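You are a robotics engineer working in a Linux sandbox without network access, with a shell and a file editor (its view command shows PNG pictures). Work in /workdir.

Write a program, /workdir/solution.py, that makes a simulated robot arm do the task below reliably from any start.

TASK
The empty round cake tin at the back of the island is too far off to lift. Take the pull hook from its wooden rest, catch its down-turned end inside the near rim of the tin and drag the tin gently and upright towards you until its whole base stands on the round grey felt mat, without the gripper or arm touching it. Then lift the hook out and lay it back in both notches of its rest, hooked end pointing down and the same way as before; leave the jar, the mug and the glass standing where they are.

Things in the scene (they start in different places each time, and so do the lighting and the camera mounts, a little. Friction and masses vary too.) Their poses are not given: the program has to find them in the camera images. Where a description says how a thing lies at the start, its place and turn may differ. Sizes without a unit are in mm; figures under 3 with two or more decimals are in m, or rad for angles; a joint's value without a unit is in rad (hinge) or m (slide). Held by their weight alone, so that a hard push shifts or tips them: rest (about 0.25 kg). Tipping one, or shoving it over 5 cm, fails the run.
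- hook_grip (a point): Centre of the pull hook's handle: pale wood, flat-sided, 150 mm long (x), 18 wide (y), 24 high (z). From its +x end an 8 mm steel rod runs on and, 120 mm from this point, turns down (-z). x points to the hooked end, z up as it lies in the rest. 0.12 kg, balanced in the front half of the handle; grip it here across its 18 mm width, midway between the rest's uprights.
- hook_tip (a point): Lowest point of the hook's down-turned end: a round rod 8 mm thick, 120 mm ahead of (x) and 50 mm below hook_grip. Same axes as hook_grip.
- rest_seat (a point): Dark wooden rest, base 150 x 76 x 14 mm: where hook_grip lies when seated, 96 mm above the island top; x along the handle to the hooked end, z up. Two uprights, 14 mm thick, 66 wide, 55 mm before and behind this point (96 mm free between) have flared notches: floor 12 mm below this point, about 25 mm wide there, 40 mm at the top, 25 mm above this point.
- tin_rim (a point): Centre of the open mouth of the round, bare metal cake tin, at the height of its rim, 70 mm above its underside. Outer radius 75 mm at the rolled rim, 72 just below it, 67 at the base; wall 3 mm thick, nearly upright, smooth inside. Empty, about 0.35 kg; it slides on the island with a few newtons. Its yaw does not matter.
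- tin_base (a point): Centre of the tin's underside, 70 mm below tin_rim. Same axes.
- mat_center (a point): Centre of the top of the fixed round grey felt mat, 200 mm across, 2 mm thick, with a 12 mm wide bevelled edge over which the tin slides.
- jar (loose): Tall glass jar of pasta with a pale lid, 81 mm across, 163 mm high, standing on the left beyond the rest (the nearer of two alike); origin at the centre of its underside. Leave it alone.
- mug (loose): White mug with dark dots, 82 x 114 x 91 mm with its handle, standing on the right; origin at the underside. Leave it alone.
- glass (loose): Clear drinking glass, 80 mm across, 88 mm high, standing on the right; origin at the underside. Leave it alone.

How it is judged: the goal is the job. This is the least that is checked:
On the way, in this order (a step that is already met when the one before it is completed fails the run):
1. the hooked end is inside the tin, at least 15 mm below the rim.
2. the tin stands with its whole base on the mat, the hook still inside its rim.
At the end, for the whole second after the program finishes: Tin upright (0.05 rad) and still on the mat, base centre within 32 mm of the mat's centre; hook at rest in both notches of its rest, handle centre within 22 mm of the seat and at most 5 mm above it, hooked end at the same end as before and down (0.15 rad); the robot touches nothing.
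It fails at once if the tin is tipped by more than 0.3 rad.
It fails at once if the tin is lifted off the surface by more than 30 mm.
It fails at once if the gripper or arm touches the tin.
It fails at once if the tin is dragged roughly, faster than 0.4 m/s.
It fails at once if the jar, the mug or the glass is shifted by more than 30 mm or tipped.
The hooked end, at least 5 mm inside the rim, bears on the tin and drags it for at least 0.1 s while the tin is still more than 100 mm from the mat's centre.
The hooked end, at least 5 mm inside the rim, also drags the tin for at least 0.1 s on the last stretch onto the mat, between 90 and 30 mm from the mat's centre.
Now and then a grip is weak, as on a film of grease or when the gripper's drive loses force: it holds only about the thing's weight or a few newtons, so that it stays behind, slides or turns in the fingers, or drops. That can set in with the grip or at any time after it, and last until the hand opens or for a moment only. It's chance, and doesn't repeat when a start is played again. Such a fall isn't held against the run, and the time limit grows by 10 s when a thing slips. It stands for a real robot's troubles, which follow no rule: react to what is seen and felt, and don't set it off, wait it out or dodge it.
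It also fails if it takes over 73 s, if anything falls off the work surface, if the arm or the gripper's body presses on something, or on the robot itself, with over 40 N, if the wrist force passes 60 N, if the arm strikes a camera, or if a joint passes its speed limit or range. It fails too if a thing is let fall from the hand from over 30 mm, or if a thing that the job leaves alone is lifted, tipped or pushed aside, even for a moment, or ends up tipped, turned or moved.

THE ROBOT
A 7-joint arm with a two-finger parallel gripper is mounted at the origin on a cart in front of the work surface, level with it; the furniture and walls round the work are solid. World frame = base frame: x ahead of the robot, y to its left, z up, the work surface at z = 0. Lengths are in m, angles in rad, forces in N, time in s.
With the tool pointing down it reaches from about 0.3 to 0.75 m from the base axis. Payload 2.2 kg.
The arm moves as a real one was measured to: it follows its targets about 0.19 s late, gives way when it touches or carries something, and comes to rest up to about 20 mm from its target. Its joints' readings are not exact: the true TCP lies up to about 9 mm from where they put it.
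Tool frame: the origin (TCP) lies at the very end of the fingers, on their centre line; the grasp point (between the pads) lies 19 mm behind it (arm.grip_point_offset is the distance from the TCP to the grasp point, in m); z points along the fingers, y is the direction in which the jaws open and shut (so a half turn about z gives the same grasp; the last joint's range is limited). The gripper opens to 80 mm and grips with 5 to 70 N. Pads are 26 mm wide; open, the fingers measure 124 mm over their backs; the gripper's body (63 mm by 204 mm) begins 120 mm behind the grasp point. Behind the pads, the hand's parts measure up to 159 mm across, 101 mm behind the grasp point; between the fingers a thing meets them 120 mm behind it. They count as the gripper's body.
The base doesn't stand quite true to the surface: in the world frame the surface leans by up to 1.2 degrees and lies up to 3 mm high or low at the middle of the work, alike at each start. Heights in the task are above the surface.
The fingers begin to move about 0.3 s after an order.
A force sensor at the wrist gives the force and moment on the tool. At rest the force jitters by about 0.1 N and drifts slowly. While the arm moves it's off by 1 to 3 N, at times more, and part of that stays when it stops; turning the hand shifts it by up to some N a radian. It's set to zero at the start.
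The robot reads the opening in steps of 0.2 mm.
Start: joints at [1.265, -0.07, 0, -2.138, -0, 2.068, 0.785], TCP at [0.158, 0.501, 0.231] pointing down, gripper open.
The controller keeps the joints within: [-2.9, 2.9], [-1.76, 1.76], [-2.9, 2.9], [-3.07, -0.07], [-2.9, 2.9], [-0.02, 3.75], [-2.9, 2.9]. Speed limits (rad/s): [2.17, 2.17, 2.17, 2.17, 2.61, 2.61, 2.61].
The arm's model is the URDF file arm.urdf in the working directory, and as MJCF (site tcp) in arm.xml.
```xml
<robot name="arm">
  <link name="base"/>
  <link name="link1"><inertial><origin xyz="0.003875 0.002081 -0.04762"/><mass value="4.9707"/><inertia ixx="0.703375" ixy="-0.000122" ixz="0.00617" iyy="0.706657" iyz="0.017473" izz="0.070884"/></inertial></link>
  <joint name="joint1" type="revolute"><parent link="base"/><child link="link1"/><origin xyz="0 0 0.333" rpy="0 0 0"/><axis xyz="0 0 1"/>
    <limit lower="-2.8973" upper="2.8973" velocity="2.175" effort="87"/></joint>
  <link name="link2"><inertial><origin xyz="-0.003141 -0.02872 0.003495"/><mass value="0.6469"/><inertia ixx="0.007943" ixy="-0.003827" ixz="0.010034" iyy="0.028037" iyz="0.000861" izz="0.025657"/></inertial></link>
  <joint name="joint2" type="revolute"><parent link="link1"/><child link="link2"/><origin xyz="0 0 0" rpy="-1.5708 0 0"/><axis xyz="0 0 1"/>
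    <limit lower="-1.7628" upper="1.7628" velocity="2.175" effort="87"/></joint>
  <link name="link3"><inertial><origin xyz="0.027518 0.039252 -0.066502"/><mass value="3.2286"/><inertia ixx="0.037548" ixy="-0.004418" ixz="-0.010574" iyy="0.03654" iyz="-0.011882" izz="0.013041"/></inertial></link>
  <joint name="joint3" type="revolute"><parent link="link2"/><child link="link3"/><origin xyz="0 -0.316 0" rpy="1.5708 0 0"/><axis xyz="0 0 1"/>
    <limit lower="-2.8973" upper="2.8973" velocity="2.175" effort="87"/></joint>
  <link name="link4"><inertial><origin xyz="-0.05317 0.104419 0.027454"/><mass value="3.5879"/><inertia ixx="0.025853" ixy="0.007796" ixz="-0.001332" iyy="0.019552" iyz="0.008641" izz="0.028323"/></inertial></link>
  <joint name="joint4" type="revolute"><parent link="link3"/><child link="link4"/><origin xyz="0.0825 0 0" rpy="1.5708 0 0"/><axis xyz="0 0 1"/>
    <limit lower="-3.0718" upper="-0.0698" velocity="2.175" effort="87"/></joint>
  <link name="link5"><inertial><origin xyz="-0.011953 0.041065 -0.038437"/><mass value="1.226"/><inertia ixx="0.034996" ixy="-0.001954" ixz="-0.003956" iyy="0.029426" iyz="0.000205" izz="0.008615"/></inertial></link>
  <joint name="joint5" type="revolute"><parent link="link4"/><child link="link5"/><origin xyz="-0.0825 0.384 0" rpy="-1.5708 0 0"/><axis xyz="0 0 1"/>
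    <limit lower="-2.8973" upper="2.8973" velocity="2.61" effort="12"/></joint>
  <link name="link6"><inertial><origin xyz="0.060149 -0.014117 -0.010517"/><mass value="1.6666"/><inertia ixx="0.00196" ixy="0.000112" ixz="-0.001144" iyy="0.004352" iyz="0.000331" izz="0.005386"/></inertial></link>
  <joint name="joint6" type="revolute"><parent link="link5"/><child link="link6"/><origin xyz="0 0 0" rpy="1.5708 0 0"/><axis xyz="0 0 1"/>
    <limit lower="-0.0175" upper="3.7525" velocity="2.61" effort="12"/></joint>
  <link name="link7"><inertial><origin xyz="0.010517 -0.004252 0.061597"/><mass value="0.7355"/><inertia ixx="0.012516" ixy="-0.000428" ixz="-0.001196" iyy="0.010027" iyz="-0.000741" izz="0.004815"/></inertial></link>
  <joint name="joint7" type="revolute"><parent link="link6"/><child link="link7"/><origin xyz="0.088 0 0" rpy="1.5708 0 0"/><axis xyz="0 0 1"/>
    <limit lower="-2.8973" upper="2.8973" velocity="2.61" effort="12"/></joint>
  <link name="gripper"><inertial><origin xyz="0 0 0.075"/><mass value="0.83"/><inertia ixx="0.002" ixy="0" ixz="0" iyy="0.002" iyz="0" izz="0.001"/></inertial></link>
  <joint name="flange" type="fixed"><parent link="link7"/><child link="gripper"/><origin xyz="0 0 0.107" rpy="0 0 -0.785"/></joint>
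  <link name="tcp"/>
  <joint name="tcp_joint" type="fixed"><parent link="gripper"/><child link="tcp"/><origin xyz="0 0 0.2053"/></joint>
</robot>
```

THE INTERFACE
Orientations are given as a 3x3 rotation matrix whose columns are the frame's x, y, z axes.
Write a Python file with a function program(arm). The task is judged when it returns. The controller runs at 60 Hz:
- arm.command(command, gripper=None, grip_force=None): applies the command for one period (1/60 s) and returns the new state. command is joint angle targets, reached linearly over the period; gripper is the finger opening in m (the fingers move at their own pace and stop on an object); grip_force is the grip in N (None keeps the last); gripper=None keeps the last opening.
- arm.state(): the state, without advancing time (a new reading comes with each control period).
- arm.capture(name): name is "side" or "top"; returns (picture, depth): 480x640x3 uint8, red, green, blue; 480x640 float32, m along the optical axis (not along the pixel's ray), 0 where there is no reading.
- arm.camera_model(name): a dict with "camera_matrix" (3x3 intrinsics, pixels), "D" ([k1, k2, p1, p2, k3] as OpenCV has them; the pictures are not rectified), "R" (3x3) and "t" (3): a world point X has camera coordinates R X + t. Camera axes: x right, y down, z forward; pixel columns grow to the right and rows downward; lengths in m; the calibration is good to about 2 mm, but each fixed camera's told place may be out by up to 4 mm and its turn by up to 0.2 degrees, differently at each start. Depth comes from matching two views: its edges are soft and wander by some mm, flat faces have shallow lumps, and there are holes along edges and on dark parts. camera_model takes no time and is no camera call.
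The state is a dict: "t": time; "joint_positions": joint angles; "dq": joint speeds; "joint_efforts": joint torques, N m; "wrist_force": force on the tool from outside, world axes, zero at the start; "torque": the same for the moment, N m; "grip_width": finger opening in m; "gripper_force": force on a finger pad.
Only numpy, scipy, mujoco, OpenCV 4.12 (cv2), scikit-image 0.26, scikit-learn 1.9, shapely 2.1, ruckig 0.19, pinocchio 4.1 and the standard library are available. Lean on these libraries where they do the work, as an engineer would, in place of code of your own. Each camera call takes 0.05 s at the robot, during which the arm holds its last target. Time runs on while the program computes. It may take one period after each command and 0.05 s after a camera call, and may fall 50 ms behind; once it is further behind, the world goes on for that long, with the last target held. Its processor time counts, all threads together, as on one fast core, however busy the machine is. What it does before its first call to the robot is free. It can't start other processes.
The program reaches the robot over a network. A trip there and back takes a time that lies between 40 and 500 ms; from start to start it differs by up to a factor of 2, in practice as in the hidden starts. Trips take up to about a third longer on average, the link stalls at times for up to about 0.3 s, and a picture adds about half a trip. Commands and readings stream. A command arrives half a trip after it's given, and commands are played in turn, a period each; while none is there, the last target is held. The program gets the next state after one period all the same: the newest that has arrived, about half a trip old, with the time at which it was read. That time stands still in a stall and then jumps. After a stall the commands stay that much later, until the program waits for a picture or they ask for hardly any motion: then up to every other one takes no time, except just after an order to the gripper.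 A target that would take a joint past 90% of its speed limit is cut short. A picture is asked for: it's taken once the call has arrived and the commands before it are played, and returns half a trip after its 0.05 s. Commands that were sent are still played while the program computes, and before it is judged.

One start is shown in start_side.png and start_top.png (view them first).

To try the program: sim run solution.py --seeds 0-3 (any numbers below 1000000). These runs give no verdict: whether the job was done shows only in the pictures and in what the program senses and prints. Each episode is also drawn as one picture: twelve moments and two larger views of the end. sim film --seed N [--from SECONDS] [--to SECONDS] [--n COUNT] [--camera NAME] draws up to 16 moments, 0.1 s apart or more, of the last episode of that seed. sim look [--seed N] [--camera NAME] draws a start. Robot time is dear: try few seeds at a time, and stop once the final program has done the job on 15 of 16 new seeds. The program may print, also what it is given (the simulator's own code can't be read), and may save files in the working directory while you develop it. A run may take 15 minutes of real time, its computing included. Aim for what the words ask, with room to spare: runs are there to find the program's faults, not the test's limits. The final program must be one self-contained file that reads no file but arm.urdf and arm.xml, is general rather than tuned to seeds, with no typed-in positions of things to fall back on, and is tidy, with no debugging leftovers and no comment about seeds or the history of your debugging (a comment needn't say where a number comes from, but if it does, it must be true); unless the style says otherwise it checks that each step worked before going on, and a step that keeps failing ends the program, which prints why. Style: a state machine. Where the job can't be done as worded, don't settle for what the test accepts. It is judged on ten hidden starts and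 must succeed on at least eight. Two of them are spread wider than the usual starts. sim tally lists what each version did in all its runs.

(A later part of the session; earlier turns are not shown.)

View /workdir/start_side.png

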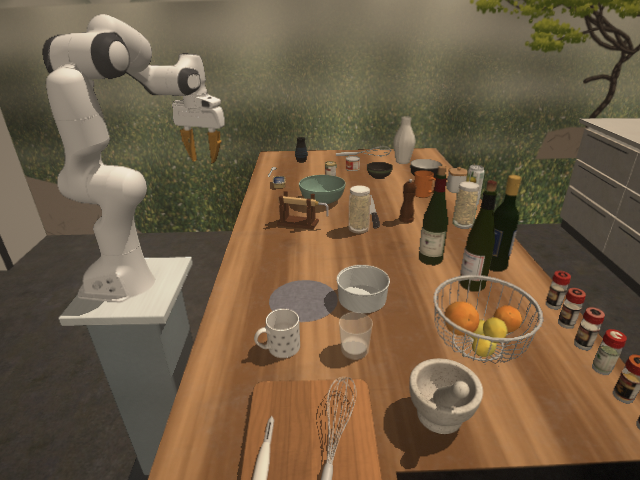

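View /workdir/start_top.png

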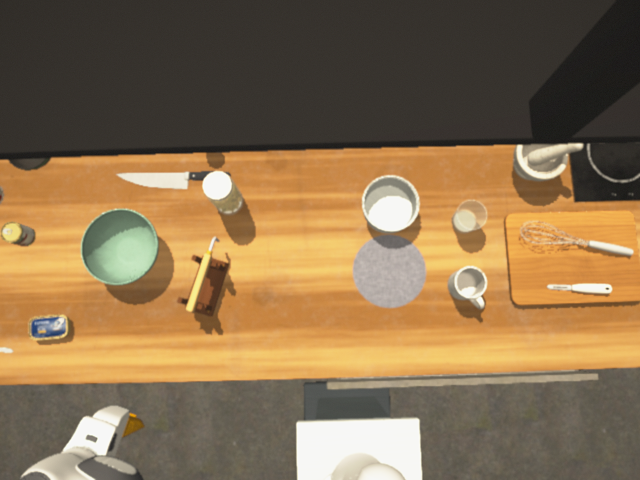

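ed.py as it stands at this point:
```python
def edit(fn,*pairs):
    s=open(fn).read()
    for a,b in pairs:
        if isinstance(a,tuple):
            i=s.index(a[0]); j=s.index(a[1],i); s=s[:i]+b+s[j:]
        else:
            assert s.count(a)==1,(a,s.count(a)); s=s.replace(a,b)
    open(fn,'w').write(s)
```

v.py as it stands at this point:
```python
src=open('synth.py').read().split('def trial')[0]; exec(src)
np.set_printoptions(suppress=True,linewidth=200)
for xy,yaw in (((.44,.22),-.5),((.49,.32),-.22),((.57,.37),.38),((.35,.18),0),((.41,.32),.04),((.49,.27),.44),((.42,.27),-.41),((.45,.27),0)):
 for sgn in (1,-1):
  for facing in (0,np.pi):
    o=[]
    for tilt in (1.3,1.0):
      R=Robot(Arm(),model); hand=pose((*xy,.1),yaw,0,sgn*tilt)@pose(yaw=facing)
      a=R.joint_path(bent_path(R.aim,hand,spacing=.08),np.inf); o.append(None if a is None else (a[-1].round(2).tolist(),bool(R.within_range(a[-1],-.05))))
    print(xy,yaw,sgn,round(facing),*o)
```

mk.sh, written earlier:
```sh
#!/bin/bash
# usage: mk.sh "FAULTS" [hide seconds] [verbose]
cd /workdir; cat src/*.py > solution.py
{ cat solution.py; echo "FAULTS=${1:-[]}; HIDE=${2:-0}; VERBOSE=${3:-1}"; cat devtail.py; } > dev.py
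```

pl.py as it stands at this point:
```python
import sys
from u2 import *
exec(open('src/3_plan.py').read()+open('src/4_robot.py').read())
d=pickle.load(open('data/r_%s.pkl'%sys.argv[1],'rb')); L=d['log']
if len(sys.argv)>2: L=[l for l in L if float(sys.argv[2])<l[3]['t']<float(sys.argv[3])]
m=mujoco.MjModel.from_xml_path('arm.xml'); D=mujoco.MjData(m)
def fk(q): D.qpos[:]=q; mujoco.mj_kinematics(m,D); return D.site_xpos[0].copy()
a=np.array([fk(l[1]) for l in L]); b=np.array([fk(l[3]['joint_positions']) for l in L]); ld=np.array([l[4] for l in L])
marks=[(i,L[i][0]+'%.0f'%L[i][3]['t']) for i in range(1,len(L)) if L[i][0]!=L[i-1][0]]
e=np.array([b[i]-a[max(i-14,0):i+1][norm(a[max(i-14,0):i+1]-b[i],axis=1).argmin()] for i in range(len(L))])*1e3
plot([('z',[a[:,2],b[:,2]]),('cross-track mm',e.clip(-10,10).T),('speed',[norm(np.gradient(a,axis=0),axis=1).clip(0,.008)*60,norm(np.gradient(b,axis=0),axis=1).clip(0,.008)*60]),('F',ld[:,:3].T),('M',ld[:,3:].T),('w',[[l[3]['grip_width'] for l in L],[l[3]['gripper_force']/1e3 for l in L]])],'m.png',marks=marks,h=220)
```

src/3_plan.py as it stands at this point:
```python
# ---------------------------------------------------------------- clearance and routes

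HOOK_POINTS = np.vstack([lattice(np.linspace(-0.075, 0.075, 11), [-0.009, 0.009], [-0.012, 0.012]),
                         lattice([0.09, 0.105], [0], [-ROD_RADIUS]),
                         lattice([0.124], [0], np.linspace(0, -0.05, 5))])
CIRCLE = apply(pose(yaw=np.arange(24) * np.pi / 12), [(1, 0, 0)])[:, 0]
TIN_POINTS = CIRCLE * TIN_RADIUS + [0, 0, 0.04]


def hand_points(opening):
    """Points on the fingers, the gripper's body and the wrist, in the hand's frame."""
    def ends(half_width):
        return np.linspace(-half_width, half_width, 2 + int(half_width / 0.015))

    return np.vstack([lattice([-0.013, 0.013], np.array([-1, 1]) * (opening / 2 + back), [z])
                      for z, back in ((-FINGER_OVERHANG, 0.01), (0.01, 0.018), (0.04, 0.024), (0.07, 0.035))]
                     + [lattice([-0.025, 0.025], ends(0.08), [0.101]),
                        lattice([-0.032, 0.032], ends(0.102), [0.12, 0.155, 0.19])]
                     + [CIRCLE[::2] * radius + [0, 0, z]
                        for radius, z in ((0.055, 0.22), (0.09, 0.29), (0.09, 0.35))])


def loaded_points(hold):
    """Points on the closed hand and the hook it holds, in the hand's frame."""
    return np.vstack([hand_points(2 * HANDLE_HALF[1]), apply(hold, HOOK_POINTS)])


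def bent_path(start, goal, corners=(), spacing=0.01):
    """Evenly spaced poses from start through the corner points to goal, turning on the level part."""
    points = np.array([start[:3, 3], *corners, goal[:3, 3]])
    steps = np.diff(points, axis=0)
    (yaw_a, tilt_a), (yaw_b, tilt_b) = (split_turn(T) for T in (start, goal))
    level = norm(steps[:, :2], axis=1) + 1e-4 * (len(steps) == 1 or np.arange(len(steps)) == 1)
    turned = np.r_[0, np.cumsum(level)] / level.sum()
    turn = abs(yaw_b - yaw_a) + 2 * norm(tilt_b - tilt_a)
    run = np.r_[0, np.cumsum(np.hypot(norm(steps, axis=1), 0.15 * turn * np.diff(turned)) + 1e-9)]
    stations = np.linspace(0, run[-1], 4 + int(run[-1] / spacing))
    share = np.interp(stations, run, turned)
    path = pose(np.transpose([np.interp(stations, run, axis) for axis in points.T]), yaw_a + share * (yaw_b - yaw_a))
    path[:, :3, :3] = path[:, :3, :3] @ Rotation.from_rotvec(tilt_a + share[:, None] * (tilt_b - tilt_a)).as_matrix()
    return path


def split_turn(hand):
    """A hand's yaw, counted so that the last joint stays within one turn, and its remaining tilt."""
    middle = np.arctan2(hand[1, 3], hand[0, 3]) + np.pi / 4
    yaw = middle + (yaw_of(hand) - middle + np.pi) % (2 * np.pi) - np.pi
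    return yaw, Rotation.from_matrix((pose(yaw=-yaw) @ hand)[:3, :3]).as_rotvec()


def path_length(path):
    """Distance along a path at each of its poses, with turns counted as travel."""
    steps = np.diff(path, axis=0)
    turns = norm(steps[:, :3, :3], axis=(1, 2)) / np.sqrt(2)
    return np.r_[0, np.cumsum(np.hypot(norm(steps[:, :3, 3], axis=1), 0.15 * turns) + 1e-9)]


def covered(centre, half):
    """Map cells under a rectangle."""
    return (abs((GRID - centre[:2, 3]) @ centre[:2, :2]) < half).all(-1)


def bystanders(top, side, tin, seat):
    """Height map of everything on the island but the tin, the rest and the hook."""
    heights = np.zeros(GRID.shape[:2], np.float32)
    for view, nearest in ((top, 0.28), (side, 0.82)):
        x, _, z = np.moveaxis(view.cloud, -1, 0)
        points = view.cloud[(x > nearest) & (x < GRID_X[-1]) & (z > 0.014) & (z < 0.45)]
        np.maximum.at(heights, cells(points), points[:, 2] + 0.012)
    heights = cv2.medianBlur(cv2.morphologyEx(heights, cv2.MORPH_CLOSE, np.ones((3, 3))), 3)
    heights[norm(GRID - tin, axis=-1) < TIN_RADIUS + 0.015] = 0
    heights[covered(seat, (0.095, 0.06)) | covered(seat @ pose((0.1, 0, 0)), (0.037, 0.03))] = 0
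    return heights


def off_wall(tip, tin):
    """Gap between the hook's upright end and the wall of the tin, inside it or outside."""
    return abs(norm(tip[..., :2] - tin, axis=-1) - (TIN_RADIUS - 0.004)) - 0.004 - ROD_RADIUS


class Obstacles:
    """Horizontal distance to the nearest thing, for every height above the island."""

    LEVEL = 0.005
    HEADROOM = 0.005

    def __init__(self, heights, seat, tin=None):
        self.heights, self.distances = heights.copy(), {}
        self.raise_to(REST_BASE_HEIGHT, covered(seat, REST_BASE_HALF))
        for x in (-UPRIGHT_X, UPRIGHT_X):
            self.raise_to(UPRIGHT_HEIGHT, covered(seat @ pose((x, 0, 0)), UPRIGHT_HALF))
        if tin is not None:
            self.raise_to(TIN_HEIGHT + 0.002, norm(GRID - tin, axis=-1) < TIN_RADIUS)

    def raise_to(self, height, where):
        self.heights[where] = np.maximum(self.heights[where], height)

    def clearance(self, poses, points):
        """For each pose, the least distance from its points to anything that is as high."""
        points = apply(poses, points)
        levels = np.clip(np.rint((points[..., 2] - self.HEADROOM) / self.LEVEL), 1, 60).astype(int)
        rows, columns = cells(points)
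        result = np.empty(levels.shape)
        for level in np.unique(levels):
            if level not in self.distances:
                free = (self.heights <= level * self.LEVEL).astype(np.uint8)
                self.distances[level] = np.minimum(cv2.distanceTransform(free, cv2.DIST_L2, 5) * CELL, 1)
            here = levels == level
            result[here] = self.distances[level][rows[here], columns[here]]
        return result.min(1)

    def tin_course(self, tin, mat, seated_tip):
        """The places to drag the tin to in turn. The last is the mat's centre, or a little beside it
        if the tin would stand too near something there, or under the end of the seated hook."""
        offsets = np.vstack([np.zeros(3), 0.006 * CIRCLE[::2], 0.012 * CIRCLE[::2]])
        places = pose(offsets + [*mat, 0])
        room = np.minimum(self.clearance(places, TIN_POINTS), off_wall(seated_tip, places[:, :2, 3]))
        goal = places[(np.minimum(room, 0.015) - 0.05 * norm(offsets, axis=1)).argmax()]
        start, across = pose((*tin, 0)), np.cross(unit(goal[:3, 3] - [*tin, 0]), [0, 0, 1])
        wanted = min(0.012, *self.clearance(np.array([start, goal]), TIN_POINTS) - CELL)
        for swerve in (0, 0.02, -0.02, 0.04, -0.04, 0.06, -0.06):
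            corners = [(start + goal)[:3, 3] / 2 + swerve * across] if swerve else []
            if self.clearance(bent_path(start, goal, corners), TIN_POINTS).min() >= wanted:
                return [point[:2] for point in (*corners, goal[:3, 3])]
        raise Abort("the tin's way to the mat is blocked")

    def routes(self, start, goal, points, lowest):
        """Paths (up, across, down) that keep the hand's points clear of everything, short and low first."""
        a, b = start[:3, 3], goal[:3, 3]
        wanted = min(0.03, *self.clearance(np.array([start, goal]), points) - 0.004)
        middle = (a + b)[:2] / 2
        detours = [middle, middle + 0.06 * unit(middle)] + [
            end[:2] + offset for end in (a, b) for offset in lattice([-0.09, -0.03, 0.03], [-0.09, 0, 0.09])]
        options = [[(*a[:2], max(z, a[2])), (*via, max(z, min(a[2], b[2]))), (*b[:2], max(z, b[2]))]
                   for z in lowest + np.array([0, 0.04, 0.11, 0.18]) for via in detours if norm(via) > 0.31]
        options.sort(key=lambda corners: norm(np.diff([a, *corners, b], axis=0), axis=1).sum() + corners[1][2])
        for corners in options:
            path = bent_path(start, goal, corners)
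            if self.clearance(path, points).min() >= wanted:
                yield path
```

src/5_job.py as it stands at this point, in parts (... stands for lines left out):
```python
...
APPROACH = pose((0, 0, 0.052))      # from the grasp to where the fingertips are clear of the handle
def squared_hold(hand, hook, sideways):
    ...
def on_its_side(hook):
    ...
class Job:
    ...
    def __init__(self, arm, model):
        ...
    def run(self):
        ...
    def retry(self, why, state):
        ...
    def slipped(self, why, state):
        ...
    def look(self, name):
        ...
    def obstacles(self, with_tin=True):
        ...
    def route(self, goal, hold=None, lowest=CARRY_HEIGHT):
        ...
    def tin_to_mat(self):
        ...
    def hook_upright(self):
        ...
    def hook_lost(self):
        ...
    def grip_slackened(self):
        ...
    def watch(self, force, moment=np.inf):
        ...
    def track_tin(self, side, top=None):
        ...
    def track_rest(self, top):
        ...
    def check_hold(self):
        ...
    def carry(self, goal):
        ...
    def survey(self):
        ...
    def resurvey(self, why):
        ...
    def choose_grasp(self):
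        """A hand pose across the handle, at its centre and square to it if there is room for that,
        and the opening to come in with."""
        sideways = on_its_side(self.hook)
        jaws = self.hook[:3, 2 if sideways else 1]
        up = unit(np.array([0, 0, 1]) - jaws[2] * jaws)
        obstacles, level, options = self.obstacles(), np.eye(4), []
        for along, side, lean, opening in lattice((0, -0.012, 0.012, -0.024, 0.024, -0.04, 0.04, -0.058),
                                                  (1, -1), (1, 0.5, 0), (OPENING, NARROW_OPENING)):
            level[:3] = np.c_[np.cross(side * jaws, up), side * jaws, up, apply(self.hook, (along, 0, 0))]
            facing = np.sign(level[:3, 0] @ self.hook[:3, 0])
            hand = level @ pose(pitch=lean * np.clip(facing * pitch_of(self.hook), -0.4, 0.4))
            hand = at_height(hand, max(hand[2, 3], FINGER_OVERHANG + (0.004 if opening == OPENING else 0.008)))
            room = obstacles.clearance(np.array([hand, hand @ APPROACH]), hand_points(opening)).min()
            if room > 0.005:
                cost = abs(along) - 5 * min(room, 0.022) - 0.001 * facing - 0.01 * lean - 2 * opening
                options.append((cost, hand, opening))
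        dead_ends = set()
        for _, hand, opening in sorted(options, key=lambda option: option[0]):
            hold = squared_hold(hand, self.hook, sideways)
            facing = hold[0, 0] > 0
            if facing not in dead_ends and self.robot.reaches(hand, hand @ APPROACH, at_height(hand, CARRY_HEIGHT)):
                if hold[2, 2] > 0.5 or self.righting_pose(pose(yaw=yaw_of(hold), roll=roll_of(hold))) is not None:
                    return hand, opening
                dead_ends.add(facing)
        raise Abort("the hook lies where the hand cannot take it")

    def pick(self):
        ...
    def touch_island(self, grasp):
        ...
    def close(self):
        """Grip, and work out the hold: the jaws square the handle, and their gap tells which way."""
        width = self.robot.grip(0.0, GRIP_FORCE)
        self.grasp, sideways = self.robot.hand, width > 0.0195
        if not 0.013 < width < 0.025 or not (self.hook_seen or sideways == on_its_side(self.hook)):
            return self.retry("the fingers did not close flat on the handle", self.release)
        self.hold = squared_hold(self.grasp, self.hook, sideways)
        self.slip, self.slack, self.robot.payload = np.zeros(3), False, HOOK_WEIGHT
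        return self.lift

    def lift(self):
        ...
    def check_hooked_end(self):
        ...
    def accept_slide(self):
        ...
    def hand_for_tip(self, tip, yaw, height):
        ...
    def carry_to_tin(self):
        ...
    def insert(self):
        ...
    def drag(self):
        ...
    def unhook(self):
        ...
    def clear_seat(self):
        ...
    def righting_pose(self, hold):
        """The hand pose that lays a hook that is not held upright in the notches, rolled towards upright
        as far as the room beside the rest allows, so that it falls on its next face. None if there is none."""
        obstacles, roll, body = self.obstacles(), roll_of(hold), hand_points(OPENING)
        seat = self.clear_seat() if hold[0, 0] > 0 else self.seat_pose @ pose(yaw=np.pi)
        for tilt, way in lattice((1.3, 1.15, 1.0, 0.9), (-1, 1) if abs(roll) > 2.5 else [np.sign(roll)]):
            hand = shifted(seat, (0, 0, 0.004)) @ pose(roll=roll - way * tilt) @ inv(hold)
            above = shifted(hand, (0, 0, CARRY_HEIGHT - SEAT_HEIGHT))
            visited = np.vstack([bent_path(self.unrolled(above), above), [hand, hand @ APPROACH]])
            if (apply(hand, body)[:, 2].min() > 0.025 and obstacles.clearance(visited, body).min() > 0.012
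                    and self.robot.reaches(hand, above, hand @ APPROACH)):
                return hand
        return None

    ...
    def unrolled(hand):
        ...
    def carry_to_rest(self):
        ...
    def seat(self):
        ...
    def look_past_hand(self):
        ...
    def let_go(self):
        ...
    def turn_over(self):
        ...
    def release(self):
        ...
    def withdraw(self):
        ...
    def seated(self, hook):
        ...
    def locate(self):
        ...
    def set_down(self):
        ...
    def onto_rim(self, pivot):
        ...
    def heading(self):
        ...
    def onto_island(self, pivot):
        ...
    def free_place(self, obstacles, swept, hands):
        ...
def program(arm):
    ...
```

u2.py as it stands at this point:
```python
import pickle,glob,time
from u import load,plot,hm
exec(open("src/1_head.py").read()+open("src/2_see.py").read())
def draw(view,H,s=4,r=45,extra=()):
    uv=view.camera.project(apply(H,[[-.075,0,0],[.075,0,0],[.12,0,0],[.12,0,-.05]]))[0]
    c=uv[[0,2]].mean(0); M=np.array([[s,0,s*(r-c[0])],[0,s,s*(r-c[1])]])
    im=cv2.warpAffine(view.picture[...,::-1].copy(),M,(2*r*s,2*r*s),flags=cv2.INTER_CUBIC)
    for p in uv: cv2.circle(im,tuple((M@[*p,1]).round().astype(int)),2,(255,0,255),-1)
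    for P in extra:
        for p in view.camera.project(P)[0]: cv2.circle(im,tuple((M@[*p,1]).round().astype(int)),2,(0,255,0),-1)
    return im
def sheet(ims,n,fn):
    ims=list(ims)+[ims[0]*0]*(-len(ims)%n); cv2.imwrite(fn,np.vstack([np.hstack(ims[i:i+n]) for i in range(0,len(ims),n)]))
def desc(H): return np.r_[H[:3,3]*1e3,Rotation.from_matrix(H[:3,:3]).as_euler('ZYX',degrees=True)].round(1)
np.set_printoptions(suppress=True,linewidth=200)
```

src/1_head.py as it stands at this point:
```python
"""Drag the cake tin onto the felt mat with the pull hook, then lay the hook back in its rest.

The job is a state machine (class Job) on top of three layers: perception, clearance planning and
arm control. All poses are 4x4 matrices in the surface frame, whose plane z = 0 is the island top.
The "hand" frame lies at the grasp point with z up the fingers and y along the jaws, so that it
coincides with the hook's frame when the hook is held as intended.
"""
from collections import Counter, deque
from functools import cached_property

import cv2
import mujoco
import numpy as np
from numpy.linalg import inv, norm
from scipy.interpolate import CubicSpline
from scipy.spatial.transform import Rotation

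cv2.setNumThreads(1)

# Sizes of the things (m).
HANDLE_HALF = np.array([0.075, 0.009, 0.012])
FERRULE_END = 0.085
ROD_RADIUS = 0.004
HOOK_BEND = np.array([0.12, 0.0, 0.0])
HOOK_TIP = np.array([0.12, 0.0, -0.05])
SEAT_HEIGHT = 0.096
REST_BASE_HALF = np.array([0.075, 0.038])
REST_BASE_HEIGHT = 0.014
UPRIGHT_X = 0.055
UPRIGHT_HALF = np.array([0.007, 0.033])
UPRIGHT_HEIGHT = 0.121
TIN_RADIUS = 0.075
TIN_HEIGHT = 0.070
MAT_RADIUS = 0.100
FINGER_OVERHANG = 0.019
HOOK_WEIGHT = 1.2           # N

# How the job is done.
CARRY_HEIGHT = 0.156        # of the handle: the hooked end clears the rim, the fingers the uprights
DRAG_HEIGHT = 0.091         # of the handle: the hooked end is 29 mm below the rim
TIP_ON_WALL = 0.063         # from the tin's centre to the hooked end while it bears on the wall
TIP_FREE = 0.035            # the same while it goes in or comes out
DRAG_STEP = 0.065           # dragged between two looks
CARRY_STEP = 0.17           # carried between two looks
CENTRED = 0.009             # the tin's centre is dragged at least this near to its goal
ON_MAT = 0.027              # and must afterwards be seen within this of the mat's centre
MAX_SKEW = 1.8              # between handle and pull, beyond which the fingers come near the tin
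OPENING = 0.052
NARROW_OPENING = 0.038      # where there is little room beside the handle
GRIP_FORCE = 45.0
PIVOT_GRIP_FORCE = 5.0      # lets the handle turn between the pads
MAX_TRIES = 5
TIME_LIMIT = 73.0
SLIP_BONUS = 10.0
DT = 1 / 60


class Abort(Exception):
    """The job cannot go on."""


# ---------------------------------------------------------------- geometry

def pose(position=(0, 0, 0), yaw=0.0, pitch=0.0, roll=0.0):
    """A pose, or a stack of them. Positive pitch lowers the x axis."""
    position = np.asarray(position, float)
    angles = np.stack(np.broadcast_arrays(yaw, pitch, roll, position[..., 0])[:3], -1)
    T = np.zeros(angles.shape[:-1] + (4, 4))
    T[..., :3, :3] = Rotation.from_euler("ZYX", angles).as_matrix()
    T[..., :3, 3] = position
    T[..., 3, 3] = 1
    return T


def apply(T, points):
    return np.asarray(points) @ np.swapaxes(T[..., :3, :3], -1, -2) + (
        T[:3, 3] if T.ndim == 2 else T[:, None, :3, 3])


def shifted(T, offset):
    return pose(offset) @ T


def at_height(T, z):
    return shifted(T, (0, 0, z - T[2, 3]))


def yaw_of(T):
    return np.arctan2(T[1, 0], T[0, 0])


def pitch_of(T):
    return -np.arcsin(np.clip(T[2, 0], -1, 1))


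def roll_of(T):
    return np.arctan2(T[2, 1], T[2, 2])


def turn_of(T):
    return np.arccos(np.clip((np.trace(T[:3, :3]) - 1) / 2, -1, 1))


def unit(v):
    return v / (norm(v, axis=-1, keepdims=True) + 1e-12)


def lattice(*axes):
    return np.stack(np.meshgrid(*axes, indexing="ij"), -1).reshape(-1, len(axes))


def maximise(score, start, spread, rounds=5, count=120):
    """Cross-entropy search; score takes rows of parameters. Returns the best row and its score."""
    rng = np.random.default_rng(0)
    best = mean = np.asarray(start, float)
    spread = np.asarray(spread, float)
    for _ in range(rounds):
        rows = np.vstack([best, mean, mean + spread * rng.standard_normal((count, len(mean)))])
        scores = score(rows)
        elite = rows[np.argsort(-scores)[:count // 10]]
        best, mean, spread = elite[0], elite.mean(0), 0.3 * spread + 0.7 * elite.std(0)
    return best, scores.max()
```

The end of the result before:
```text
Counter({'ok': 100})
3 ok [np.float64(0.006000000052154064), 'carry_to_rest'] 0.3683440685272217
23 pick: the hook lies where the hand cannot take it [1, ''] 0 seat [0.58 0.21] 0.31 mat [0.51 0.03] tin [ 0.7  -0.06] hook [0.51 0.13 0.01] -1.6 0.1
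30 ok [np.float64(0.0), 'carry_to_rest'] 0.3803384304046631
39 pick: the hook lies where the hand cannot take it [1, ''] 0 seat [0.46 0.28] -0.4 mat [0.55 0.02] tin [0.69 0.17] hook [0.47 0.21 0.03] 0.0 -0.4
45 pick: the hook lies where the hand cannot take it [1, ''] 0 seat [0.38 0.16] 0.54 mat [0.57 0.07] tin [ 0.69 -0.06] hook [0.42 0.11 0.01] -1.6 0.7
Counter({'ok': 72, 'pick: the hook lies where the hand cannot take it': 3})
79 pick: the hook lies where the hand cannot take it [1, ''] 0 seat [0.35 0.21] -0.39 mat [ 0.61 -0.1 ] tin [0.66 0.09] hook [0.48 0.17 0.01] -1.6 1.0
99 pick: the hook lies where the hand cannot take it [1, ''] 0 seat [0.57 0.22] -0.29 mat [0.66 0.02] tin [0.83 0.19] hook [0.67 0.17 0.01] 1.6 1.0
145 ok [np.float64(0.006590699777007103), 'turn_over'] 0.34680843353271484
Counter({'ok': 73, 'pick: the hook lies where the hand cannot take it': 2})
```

```bash
cd /workdir; python - <<'E'
from ed import edit
edit('src/3_plan.py',
("wanted = min(0.03, *self.clearance(np.array([start, goal]), points) - 0.004)","wanted = np.clip(self.clearance(np.array([start, goal]), points).min() - 0.004, 0.012, 0.03)"),
('''            path = bent_path(start, goal, corners)
            if self.clearance(path, points).min() >= wanted:
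                yield path
''','''            across = bent_path(at_height(start, corners[0][2]), at_height(goal, corners[2][2]), corners[1:2])
            if self.clearance(across, points).min() >= wanted:
                yield bent_path(start, goal, corners)
'''))
edit('src/5_job.py',
('''            visited = np.vstack([bent_path(self.unrolled(above), above), [hand, hand @ APPROACH]])
            if (apply(hand, body)[:, 2].min() > 0.025 and obstacles.clearance(visited, body).min() > 0.012
                    and self.robot.reaches(hand, above, hand @ APPROACH)):
''','''            room = min(obstacles.clearance(bent_path(self.unrolled(above), above), loaded_points(hold)).min(),
                       obstacles.clearance(np.array([hand, hand @ APPROACH]), body).min())
            if room > 0.015 and apply(hand, body)[:, 2].min() > 0.025 and self.robot.reaches(hand, above, hand @ APPROACH):
'''),
("self.righting_pose(pose(yaw=yaw_of(hold), roll=roll_of(hold)))","self.righting_pose(pose(hold[:3, 3] * [0, 0, 1], yaw_of(hold), roll=roll_of(hold)))"))
E
./mk.sh;export OMP_NUM_THREADS=1; python synth.py 0 0 100 > o1 & python synth.py 1 0 75 > o2 & python synth.py 1 75 150 > o3; wait; cat o1 o2 o3 | cut -c1-110
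./mk.sh "{0:('carry_to_rest',1.,(0.01797,5.0),1.5),2:('carry_to_tin',2.,(0.03,5.0),.15),6:('carry_to_tin',2.3,(0.03,5.0),.15),7:('carry_to_tin',2.,(0.03,5.0),.15)}" 1.5; sim run dev.py --seeds 0,3,6,7 | grep -v "find_slip.*44\.[0-9])\|find_slip.*45.0)\|find_rest"
```

```text
Counter({'ok': 100})
23 pick: the hook lies where the hand cannot take it [1, ''] 0 seat [0.58 0.21] 0.31 mat [0.51 0.03] tin [ 0.7
39 pick: the hook lies where the hand cannot take it [1, ''] 0 seat [0.46 0.28] -0.4 mat [0.55 0.02] tin [0.69
45 pick: the hook lies where the hand cannot take it [1, ''] 0 seat [0.38 0.16] 0.54 mat [0.57 0.07] tin [ 0.6
Counter({'ok': 72, 'pick: the hook lies where the hand cannot take it': 3})
79 pick: the hook lies where the hand cannot take it [1, ''] 0 seat [0.35 0.21] -0.39 mat [ 0.61 -0.1 ] tin [0
82 pick: the hook lies where the hand cannot take it [1, ''] 0 seat [0.51 0.31] -0.1 mat [ 0.64 -0.16] tin [ 0
99 pick: the hook lies where the hand cannot take it [1, ''] 0 seat [0.57 0.22] -0.29 mat [0.66 0.02] tin [0.8
145 ok [np.float64(0.006590699777007103), 'turn_over'] 0.351576566696167
147 pick: the hook lies where the hand cannot take it [1, ''] 0 seat [0.58 0.34] 0.15 mat [0.62 0.11] tin [ 0.
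Counter({'ok': 71, 'pick: the hook lies where the hand cannot take it': 4})
seed 0: ran (56.62 s, 2.23 s of it while the program computed)
  peaks (forces smoothed over 0.04 s; joint_speed as a share of its limit): {'wrist_N': 13.46, 'joint_speed': 0.63}
  printed:
          offset -4.5
       INJECT ('carry_to_rest', 1.0, (0.01797, 5.0), 1.5) 23.68
          find_slip ([-0.02, 0.93, 1.27], 2.06, 'tin', [575.0, -128.0], 'w', 0.01767, 5.0)
          find_slip ([1.82, -62.43, 6.39], 0.13, 'tin', [575.0, -129.0], 'w', 0.01798, 0.0)
          find_slip ([1.79, -61.98, 8.33], 0.04, 'tin', [575.0, -130.0], 'w', 0.01798, 0.0)
    25.7 s: the hook has slipped in the fingers
    25.7 set_down [444.8, 60.8, 158.3, 12.6, -0.1, 0.1]
    26.5 release [445.7, 56.4, 159.5, 12.5, -0.3, 0.1]
    27.6 withdraw [445.7, 56.4, 159.5, 12.5, -0.3, 0.1]
    29.7 locate [190.1, 269.4, 228.7, 12.6, -0.1, 0.0]
          find_hook ([398.1, -108.2, 7.5, 7.1, 3.0, 88.0], 2.04)
    29.7 s: the hook has to be taken again
    29.7 pick [190.1, 269.4, 228.7, 12.6, -0.1, 0.0]
    36.1 close [399.2, -108.3, 21.7, 7.0, 2.8, 0.0]
    37.0 lift [398.9, -108.2, 22.0, 7.0, 2.8, 0.0]
          roll 1.57 -> 1.57
    39.4 carry_to_rest [399.0, -107.7, 155.2, 6.9, 2.8, -0.1]
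    46.8 seat [454.3, 341.8, 163.2, 14.1, -0.4, -74.2]
    48.6 turn_over [455.6, 341.8, 109.0, 14.0, -0.6, -74.7]
    52.8 withdraw [455.8, 341.4, 176.5, 14.0, 0.1, -0.3]
    54.5 locate [190.9, 270.8, 229.5, 14.2, 0.2, 0.0]
          find_hook ([449.0, 330.8, 97.0, 13.2, -1.1, 4.6], 2.07)
    done: tin 7 mm from the mat's centre, hook 11 mm from its seat
    mat [ 0.57407045 -0.12996649] file 853507
seed 3: ran (71.71 s, 2.52 s of it while the program computed)
  peaks (forces smoothed over 0.04 s; joint_speed as a share of its limit): {'wrist_N': 10.04, 'joint_speed': 0.69}
  printed:
          offset 0.0
       INJECT ('carry_to_tin', 2.0, (0.03, 5.0), 0.15) 11.08
    11.9 s: the hook is out of the hand
    11.9 release [539.8, 94.8, 158.6, -13.2, -0.4, -0.0]
    13.2 withdraw [516.4, 135.9, 159.1, -12.0, -0.2, -0.0]
    15.2 locate [190.2, 270.2, 229.3, -11.9, -0.0, -0.2]
          find_hook ([510.1, 95.1, 8.9, -30.5, 3.2, 92.9], 2.2)
    15.2 s: the hook has to be taken again
    15.2 pick [190.2, 270.2, 229.3, -11.9, -0.0, -0.2]
    21.0 close [510.8, 94.3, 21.3, -30.6, 3.1, -0.0]
    21.9 lift [510.7, 94.5, 22.1, -30.6, 3.2, -0.0]
          roll 1.57 -> 1.57
    24.3 carry_to_rest [509.9, 96.4, 154.8, -30.3, 3.2, 0.1]
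    29.8 seat [381.2, 363.1, 167.0, -5.9, -0.4, -57.1]
    31.7 turn_over [382.4, 363.0, 111.1, -5.7, -0.3, -57.6]
    36.0 pick [383.2, 363.2, 176.1, -5.8, -0.2, -0.1]
    38.2 close [380.5, 351.4, 96.6, -5.8, 0.1, -0.2]
    39.0 s: the fingers did not close flat on the handle
    39.0 release [380.6, 351.5, 96.4, -5.8, 0.1, -0.2]
    39.9 withdraw [380.6, 351.5, 96.4, -5.8, 0.1, -0.2]
    41.6 locate [191.5, 270.1, 228.4, -5.7, 0.2, -0.2]
          find_hook ([373.8, 357.1, 96.8, -4.7, -1.3, 5.4], 2.22)
    41.6 s: the hook has to be taken again
    41.6 pick [191.5, 270.1, 228.4, -5.7, 0.2, -0.2]
    45.1 close [372.5, 356.5, 96.3, -4.9, 0.1, -0.2]
    46.0 lift [372.6, 356.5, 96.3, -4.8, 0.1, -0.2]
    47.9 carry_to_tin [373.4, 357.1, 154.5, -4.8, -0.1, -0.1]
    53.1 insert [634.6, -62.9, 156.7, -17.4, -0.1, -0.1]
    54.7 drag [634.8, -63.8, 92.3, -17.4, 0.2, -0.1]
    56.6 drag [581.1, -5.2, 91.5, -17.2, -0.1, -0.0]
    58.2 drag [541.6, 36.8, 91.0, -17.2, 0.1, -0.0]
    59.8 unhook [500.3, 82.6, 91.3, -17.2, 0.1, 0.0]
    61.5 carry_to_rest [511.3, 70.7, 155.2, -17.4, 0.0, 0.1]
    65.0 seat [379.2, 352.0, 155.7, -5.6, 0.2, 0.2]
    66.9 release [379.7, 352.2, 96.3, -5.7, 0.3, -0.0]
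    67.9 withdraw [379.8, 352.3, 96.3, -5.7, 0.3, 0.0]
    69.6 locate [190.3, 270.4, 229.2, -5.6, 0.2, -0.1]
          find_hook ([382.2, 351.8, 95.4, -6.1, -2.4, -8.9], 2.24)
    done: tin 5 mm from the mat's centre, hook 1 mm from its seat
    mat [ 0.66053294 -0.00256987] file 844500
seed 6: ran (68.22 s, 2.12 s of it while the program computed)
  peaks (forces smoothed over 0.04 s; joint_speed as a share of its limit): {'wrist_N': 5.07, 'joint_speed': 0.49}
  printed:
          offset 0.0
       INJECT ('carry_to_tin', 2.3, (0.03, 5.0), 0.15) 12.03
    12.8 s: the hook is out of the hand
    12.8 release [600.7, 101.4, 157.4, 5.7, -0.3, -0.1]
    14.2 withdraw [600.8, 101.0, 157.4, 5.6, -0.3, -0.1]
    16.6 locate [190.8, 270.3, 229.5, 5.8, 0.0, -0.1]
          find_hook ([572.1, 121.0, 33.4, 4.3, -20.4, -81.0], 1.97)
    16.6 s: the hook has to be taken again
    16.6 pick [190.8, 270.3, 229.5, 5.8, 0.0, -0.1]
    21.5 close [570.1, 120.7, 33.5, 4.4, -20.2, -0.1]
    22.4 lift [571.6, 121.5, 33.0, 4.3, -20.3, -0.0]
          roll -1.57 -> -1.57
    24.8 carry_to_rest [572.4, 120.4, 154.9, 4.2, -20.5, -0.0]
    31.1 seat [446.6, 332.3, 158.9, -20.7, -0.0, 74.2]
    32.9 turn_over [446.1, 332.5, 99.1, -20.7, -0.1, 74.3]
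    37.7 pick [446.4, 330.7, 175.8, -20.7, 0.0, 0.1]
    39.9 close [451.6, 329.2, 96.4, -21.1, 0.2, -0.2]
    40.9 lift [451.6, 329.2, 96.3, -21.1, 0.2, -0.2]
          roll 0.0 -> 0.0
    42.9 carry_to_tin [452.2, 330.3, 154.3, -21.1, 0.1, -0.0]
    46.6 insert [597.7, 93.7, 156.7, 11.3, -0.1, -0.2]
    48.2 drag [598.2, 92.8, 92.7, 11.3, 0.2, -0.1]
    50.3 drag [522.4, 83.1, 91.1, 11.3, 0.1, -0.1]
    51.9 drag [463.8, 74.2, 91.8, 11.3, -0.0, -0.1]
    53.5 drag [429.5, 28.2, 91.5, 11.4, 0.1, -0.1]
    55.1 unhook [380.9, -6.8, 91.4, 11.4, 0.2, -0.1]
    56.7 carry_to_rest [396.0, 4.7, 154.5, 11.6, -0.0, 0.1]
    61.3 seat [443.2, 332.1, 156.0, -20.8, 0.2, 0.1]
    63.2 release [444.0, 332.0, 96.4, -20.9, 0.3, -0.1]
    64.2 withdraw [444.3, 332.2, 96.5, -20.9, 0.3, -0.1]
    66.1 locate [190.4, 270.0, 229.0, -20.9, 0.1, -0.3]
          find_hook ([449.3, 332.1, 93.2, -23.1, -2.5, 4.5], 2.11)
    done: tin 4 mm from the mat's centre, hook 5 mm from its seat
    mat [0.55877277 0.05830299] file 528755
seed 7: stopped at 83.00 s: out of time (83.0 s, 2.27 s of it while the program computed)
  peaks (forces smoothed over 0.04 s; joint_speed as a share of its limit): {'wrist_N': 8.91, 'joint_speed': 0.67}
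  printed:
          offset -2.8
       INJECT ('carry_to_tin', 2.0, (0.03, 5.0), 0.15) 11.93
    13.0 s: the hook is out of the hand
    13.0 release [603.4, 10.2, 158.7, -3.1, -0.4, -0.1]
    14.4 withdraw [603.4, 15.8, 158.6, -3.1, -0.4, -0.1]
    16.8 locate [190.6, 270.1, 229.5, -3.1, 0.0, -0.1]
          find_hook ([600.9, -30.1, 8.8, -16.8, -0.2, 95.5], 2.18)
    16.8 s: the hook has to be taken again
    16.8 pick [190.6, 270.1, 229.5, -3.1, 0.0, -0.1]
    23.4 close [601.2, -31.3, 21.5, -17.0, -0.4, -0.1]
    24.3 lift [600.9, -30.9, 22.3, -16.9, -0.3, -0.1]
          find_slip ([0.05, -0.03, -9.14], 1.53, 'tin', [777.0, -144.0], 'w', 0.0217, 10.1)
    24.8 s: the grip has slackened
    24.8 set_down [602.4, -30.8, 30.1, -16.9, -0.5, 0.0]
    26.1 release [601.7, -30.9, 25.5, -16.9, -0.4, -0.0]
    27.0 withdraw [600.1, -30.9, 21.5, -16.9, -0.2, -0.1]
    29.8 locate [190.3, 270.1, 229.6, -16.8, 0.1, -0.2]
          find_hook ([601.3, -31.6, 8.2, -18.2, 0.7, 88.8], 2.17)
    29.8 s: the hook has to be taken again
    29.8 pick [190.3, 270.1, 229.6, -16.8, 0.1, -0.2]
    36.2 close [601.8, -32.8, 21.5, -18.4, 0.6, -0.1]
    37.1 lift [601.8, -32.7, 21.5, -18.4, 0.6, -0.1]
          roll 1.57 -> 1.57
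    39.5 carry_to_rest [601.8, -30.6, 154.8, -18.2, 0.6, 0.2]
    45.5 seat [542.6, 266.3, 168.4, -8.6, -0.3, -51.3]
    47.4 turn_over [543.5, 265.4, 111.5, -8.6, -0.4, -51.9]
    51.8 pick [544.4, 265.9, 178.1, -8.7, -0.3, 0.1]
    54.4 close [540.9, 254.8, 97.1, -8.6, 0.1, -0.1]
    55.3 lift [541.6, 255.2, 95.9, -8.6, -0.0, -0.0]
          roll 0.0 -> 0.0
    57.3 carry_to_tin [542.5, 256.3, 154.6, -8.6, -0.1, 0.1]
    62.5 insert [639.6, -117.3, 156.5, -0.2, -0.3, -0.1]
    64.1 drag [639.6, -118.4, 92.1, -0.3, 0.0, -0.0]
    66.2 drag [586.4, -49.0, 90.7, -0.2, -0.2, -0.0]
    67.8 drag [540.9, -5.0, 91.3, -0.2, -0.2, -0.0]
    70.0 drag [579.1, 84.7, 91.4, -0.2, -0.1, 0.2]
    70.0 unhook [579.1, 84.7, 91.4, -0.2, -0.1, 0.2]
    71.7 carry_to_tin [573.7, 69.8, 154.8, -0.2, -0.2, 0.3]
    73.1 insert [581.6, 107.6, 156.0, -17.1, -0.1, 0.3]
    74.8 drag [581.8, 106.5, 91.7, -17.2, 0.2, 0.1]
    76.5 drag [609.0, 168.9, 91.4, -17.4, 0.1, 0.1]
    79.1 s: the tin did not move
    79.1 drag [566.6, 54.1, 90.3, -17.3, 0.1, -0.1]
    80.1 s: the tin did not follow the hook
    80.1 unhook [568.1, 41.8, 91.0, -17.0, 0.0, -0.0]
    81.7 carry_to_rest [573.2, 58.9, 154.8, -17.1, -0.1, 0.2]
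seed 0 drawn, picture: /workdir/pics/film_46_0.png
seed 3 drawn, picture: /workdir/pics/film_46_3.png
seed 6 drawn, picture: /workdir/pics/film_46_6.png
seed 7 drawn, picture: /workdir/pics/film_46_7.png
4 run
```

```bash
cd /workdir; cat > v.py <<'E'
from u2 import *
exec(open('src/3_plan.py').read())
ims=[]
for i in range(12):
  d=load(i); V={}
  for n in ('top','side'):
    c=Camera(d[n+'_m']); c.level(d[n][0][1]); V[n]=View(c,*d[n][0])
  mat=find_mat(V['top'])[0]; tin=find_tin([V['top']])[0]; H=find_hook(V['top'],V['side'])[0]; seat=pose(H[:3,3],yaw_of(H))
  o=Obstacles(bystanders(V['top'],V['side'],tin,seat),seat)
  try: co=o.tin_course(tin,mat,apply(seat,HOOK_TIP))
  except Abort: co=[]
  print(i,len(co),o.clearance(bent_path(pose((*tin,0)),pose((*mat,0))),TIN_POINTS).round(3)[::3])
  im=hm(o.heights,0,.2,o.heights>0)
  for c,r in ((tin,25),(mat,33),*[(c,2) for c in co]): a,b=cells(c); cv2.circle(im,(int(b),int(a)),r,(255,255,255))
  ims.append(im[::-1,::-1])
sheet(ims,4,'m.png')
E
python v.py
```

View /workdir/m.png

```text
0 1 [0.028 0.052 0.08  0.073 0.067 0.062 0.067 0.078 0.087 0.085]
1 1 [0.015 0.043 0.056 0.076 0.096 0.118 0.14  0.157 0.161]
2 1 [0.015 0.013 0.019 0.03  0.045 0.066 0.088]
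3 1 [0.015 0.036 0.043 0.052 0.067 0.088 0.106 0.095 0.089]
4 2 [0.015 0.004 0.003 0.011 0.021 0.038 0.058 0.08 ]
5 1 [0.034 0.057 0.081 0.105 0.132 0.155 0.145 0.123 0.101]
6 1 [0.023 0.025 0.036 0.049 0.069 0.09  0.113 0.138]
7 2 [0.015 0.008 0.003 0.007 0.003 0.016 0.035 0.035 0.04 ]
8 1 [0.073 0.086 0.101 0.11  0.102 0.101 0.075 0.049]
9 1 [0.017 0.042 0.07  0.097 0.125 0.144 0.127 0.101 0.077 0.052]
10 1 [0.016 0.042 0.068 0.095 0.1   0.11  0.097 0.089]
11 1 [0.016 0.043 0.064 0.088 0.107 0.12  0.134 0.152]
```

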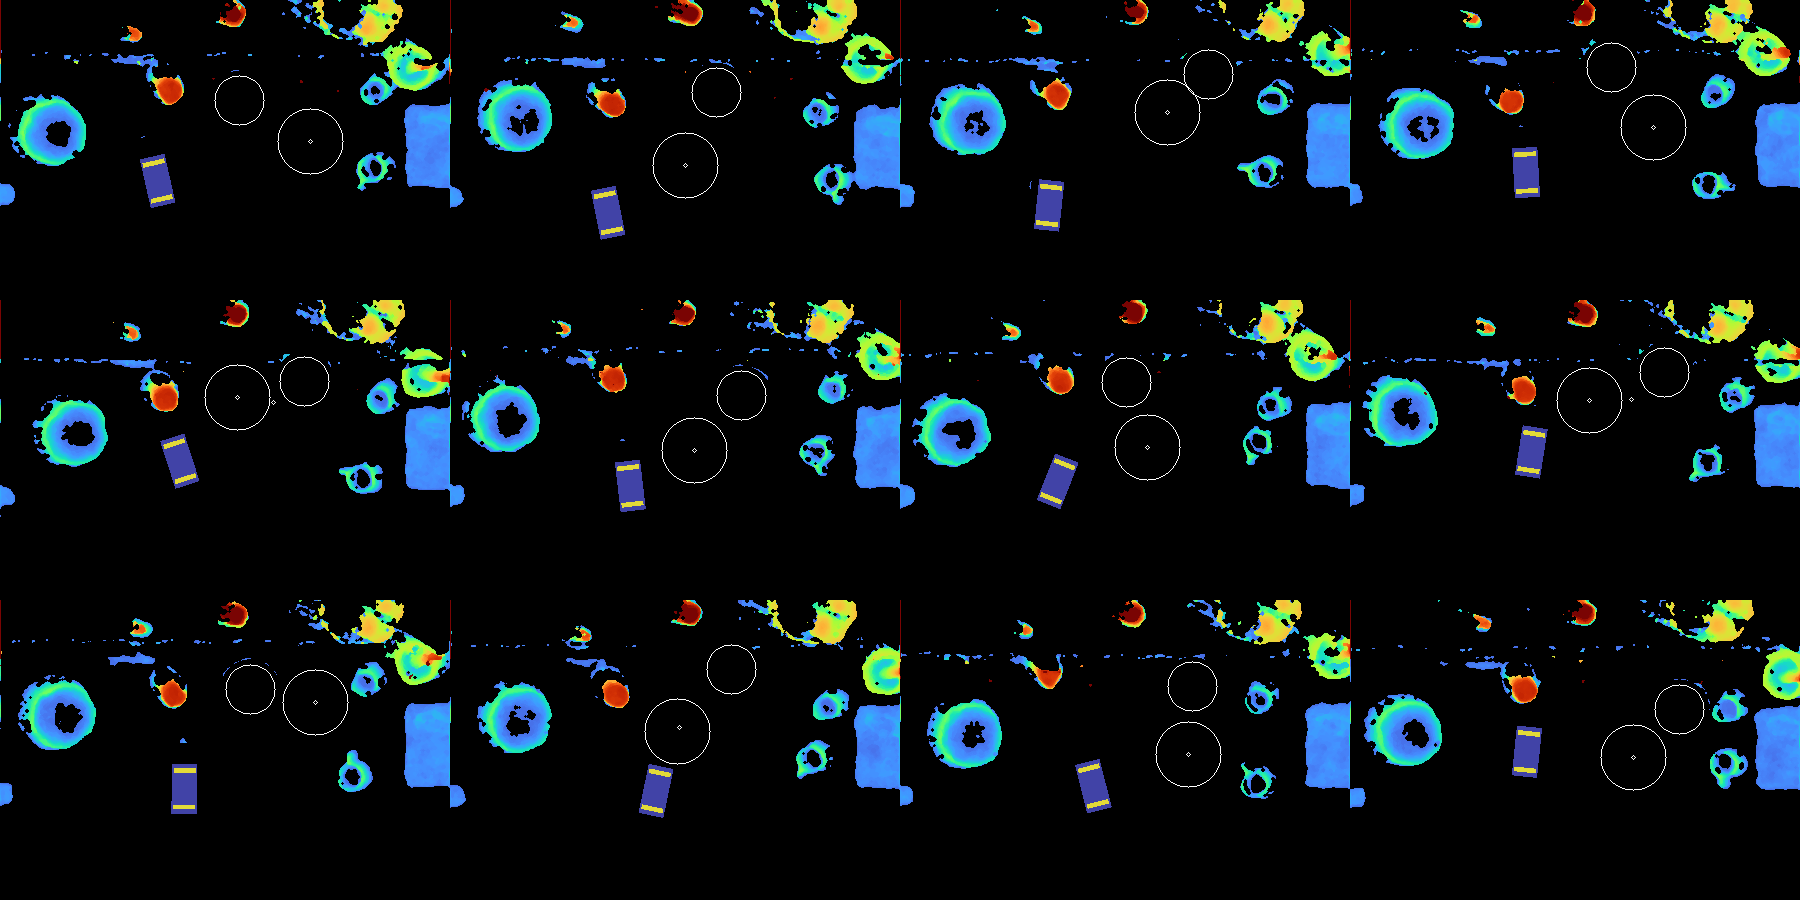

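```bash
cd /workdir; python - <<'E'
from ed import edit
edit('src/3_plan.py',
(("def bystanders(","def off_wall"),'''def bystanders(top, side, tin, seat):
    """Height map of everything on the island but the tin, the rest and the hook."""
    # Depth is smeared across big steps: leave out the edge of what hangs overhead and hides the back
    # of the island from above, and the outlines in the side view that fills in that part.
    overhead = cv2.dilate((top.cloud[..., 2] > 0.45).astype(np.uint8), np.ones((21, 21))) > 0
    outlines = cv2.morphologyEx(side.depth, cv2.MORPH_GRADIENT, np.ones((3, 3))) > 0.035
    heights = np.zeros(GRID.shape[:2], np.float32)
    for view, smeared, nearest in ((top, overhead, 0.28), (side, outlines, 0.72)):
        x, _, z = np.moveaxis(view.cloud, -1, 0)
        points = view.cloud[~smeared & (x > nearest) & (x < GRID_X[-1]) & (z > 0.014) & (z < 0.45)]
        np.maximum.at(heights, cells(points), points[:, 2] + 0.012)
    heights = cv2.medianBlur(cv2.morphologyEx(heights, cv2.MORPH_CLOSE, np.ones((3, 3))), 3)
    heights[norm(GRID - tin, axis=-1) < TIN_RADIUS + 0.017] = 0
    heights[covered(seat, (0.095, 0.06)) | covered(seat @ pose((0.1, 0, 0)), (0.037, 0.03))] = 0
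    return heights * remove_small_objects(heights > 0, 60)


'''),
(("        wanted = min(0.012, *self","    def routes("),'''        courses = [[]] + [[(start + goal)[:3, 3] / 2 + swerve * across] for swerve in (0.02, -0.02, 0.04, -0.04)]
        rooms = [self.clearance(bent_path(start, goal, corners), TIN_POINTS).min() for corners in courses]
        if max(rooms) == 0:
            raise Abort("the tin's way to the mat is blocked")
        corners = courses[0 if rooms[0] > 0.006 else np.minimum(rooms, 0.012).argmax()]
        return [point[:2] for point in (*corners, goal[:3, 3])]

'''))
edit('src/1_head.py',("from scipy.spatial.transform import Rotation\n","from scipy.spatial.transform import Rotation\nfrom skimage.morphology import remove_small_objects\n"))
s=open('src/3_plan.py').read().replace("remove_small_objects(heights > 0, 60)","remove_small_objects(heights > 0, max_size=60)"); open('src/3_plan.py','w').write(s)
edit('src/5_job.py',
(("        width = self.robot.grip(0.0, GRIP_FORCE)\n","        self.hold = squared_hold(self.grasp"),'''        for attempt in range(2):
            if attempt:
                self.robot.grip(NARROW_OPENING)
            width = self.robot.grip(0.0, GRIP_FORCE)
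            self.grasp, sideways = self.robot.hand, width > 0.0195
            if 0.013 < width < 0.025 and (self.hook_seen or sideways == on_its_side(self.hook)):
                break
        else:
            return self.retry("the fingers did not close flat on the handle", self.release)
'''))
E
python v.py
```

View /workdir/m.png

```text
0 1 [0.097 0.124 0.15  0.177 0.201 0.182 0.163 0.137 0.11  0.085]
1 1 [0.138 0.16  0.178 0.17  0.163 0.159 0.156 0.157 0.161]
2 1 [0.088 0.101 0.118 0.133 0.151 0.169 0.19 ]
3 1 [0.07  0.096 0.125 0.139 0.126 0.112 0.102 0.095 0.089]
4 1 [0.119 0.145 0.15  0.14  0.133 0.131 0.135 0.116]
5 1 [0.151 0.162 0.165 0.171 0.185 0.168 0.145 0.123 0.101]
6 1 [0.084 0.096 0.109 0.12  0.138 0.156 0.153 0.152]
7 1 [0.103 0.124 0.149 0.143 0.135 0.132 0.132 0.128 0.102]
8 1 [0.115 0.128 0.137 0.151 0.125 0.098 0.073 0.048]
9 1 [0.099 0.104 0.116 0.131 0.145 0.136 0.122 0.101 0.077 0.052]
10 1 [0.09  0.089 0.088 0.095 0.1   0.11  0.097 0.089]
11 1 [0.026 0.043 0.064 0.088 0.107 0.12  0.134 0.152]
```

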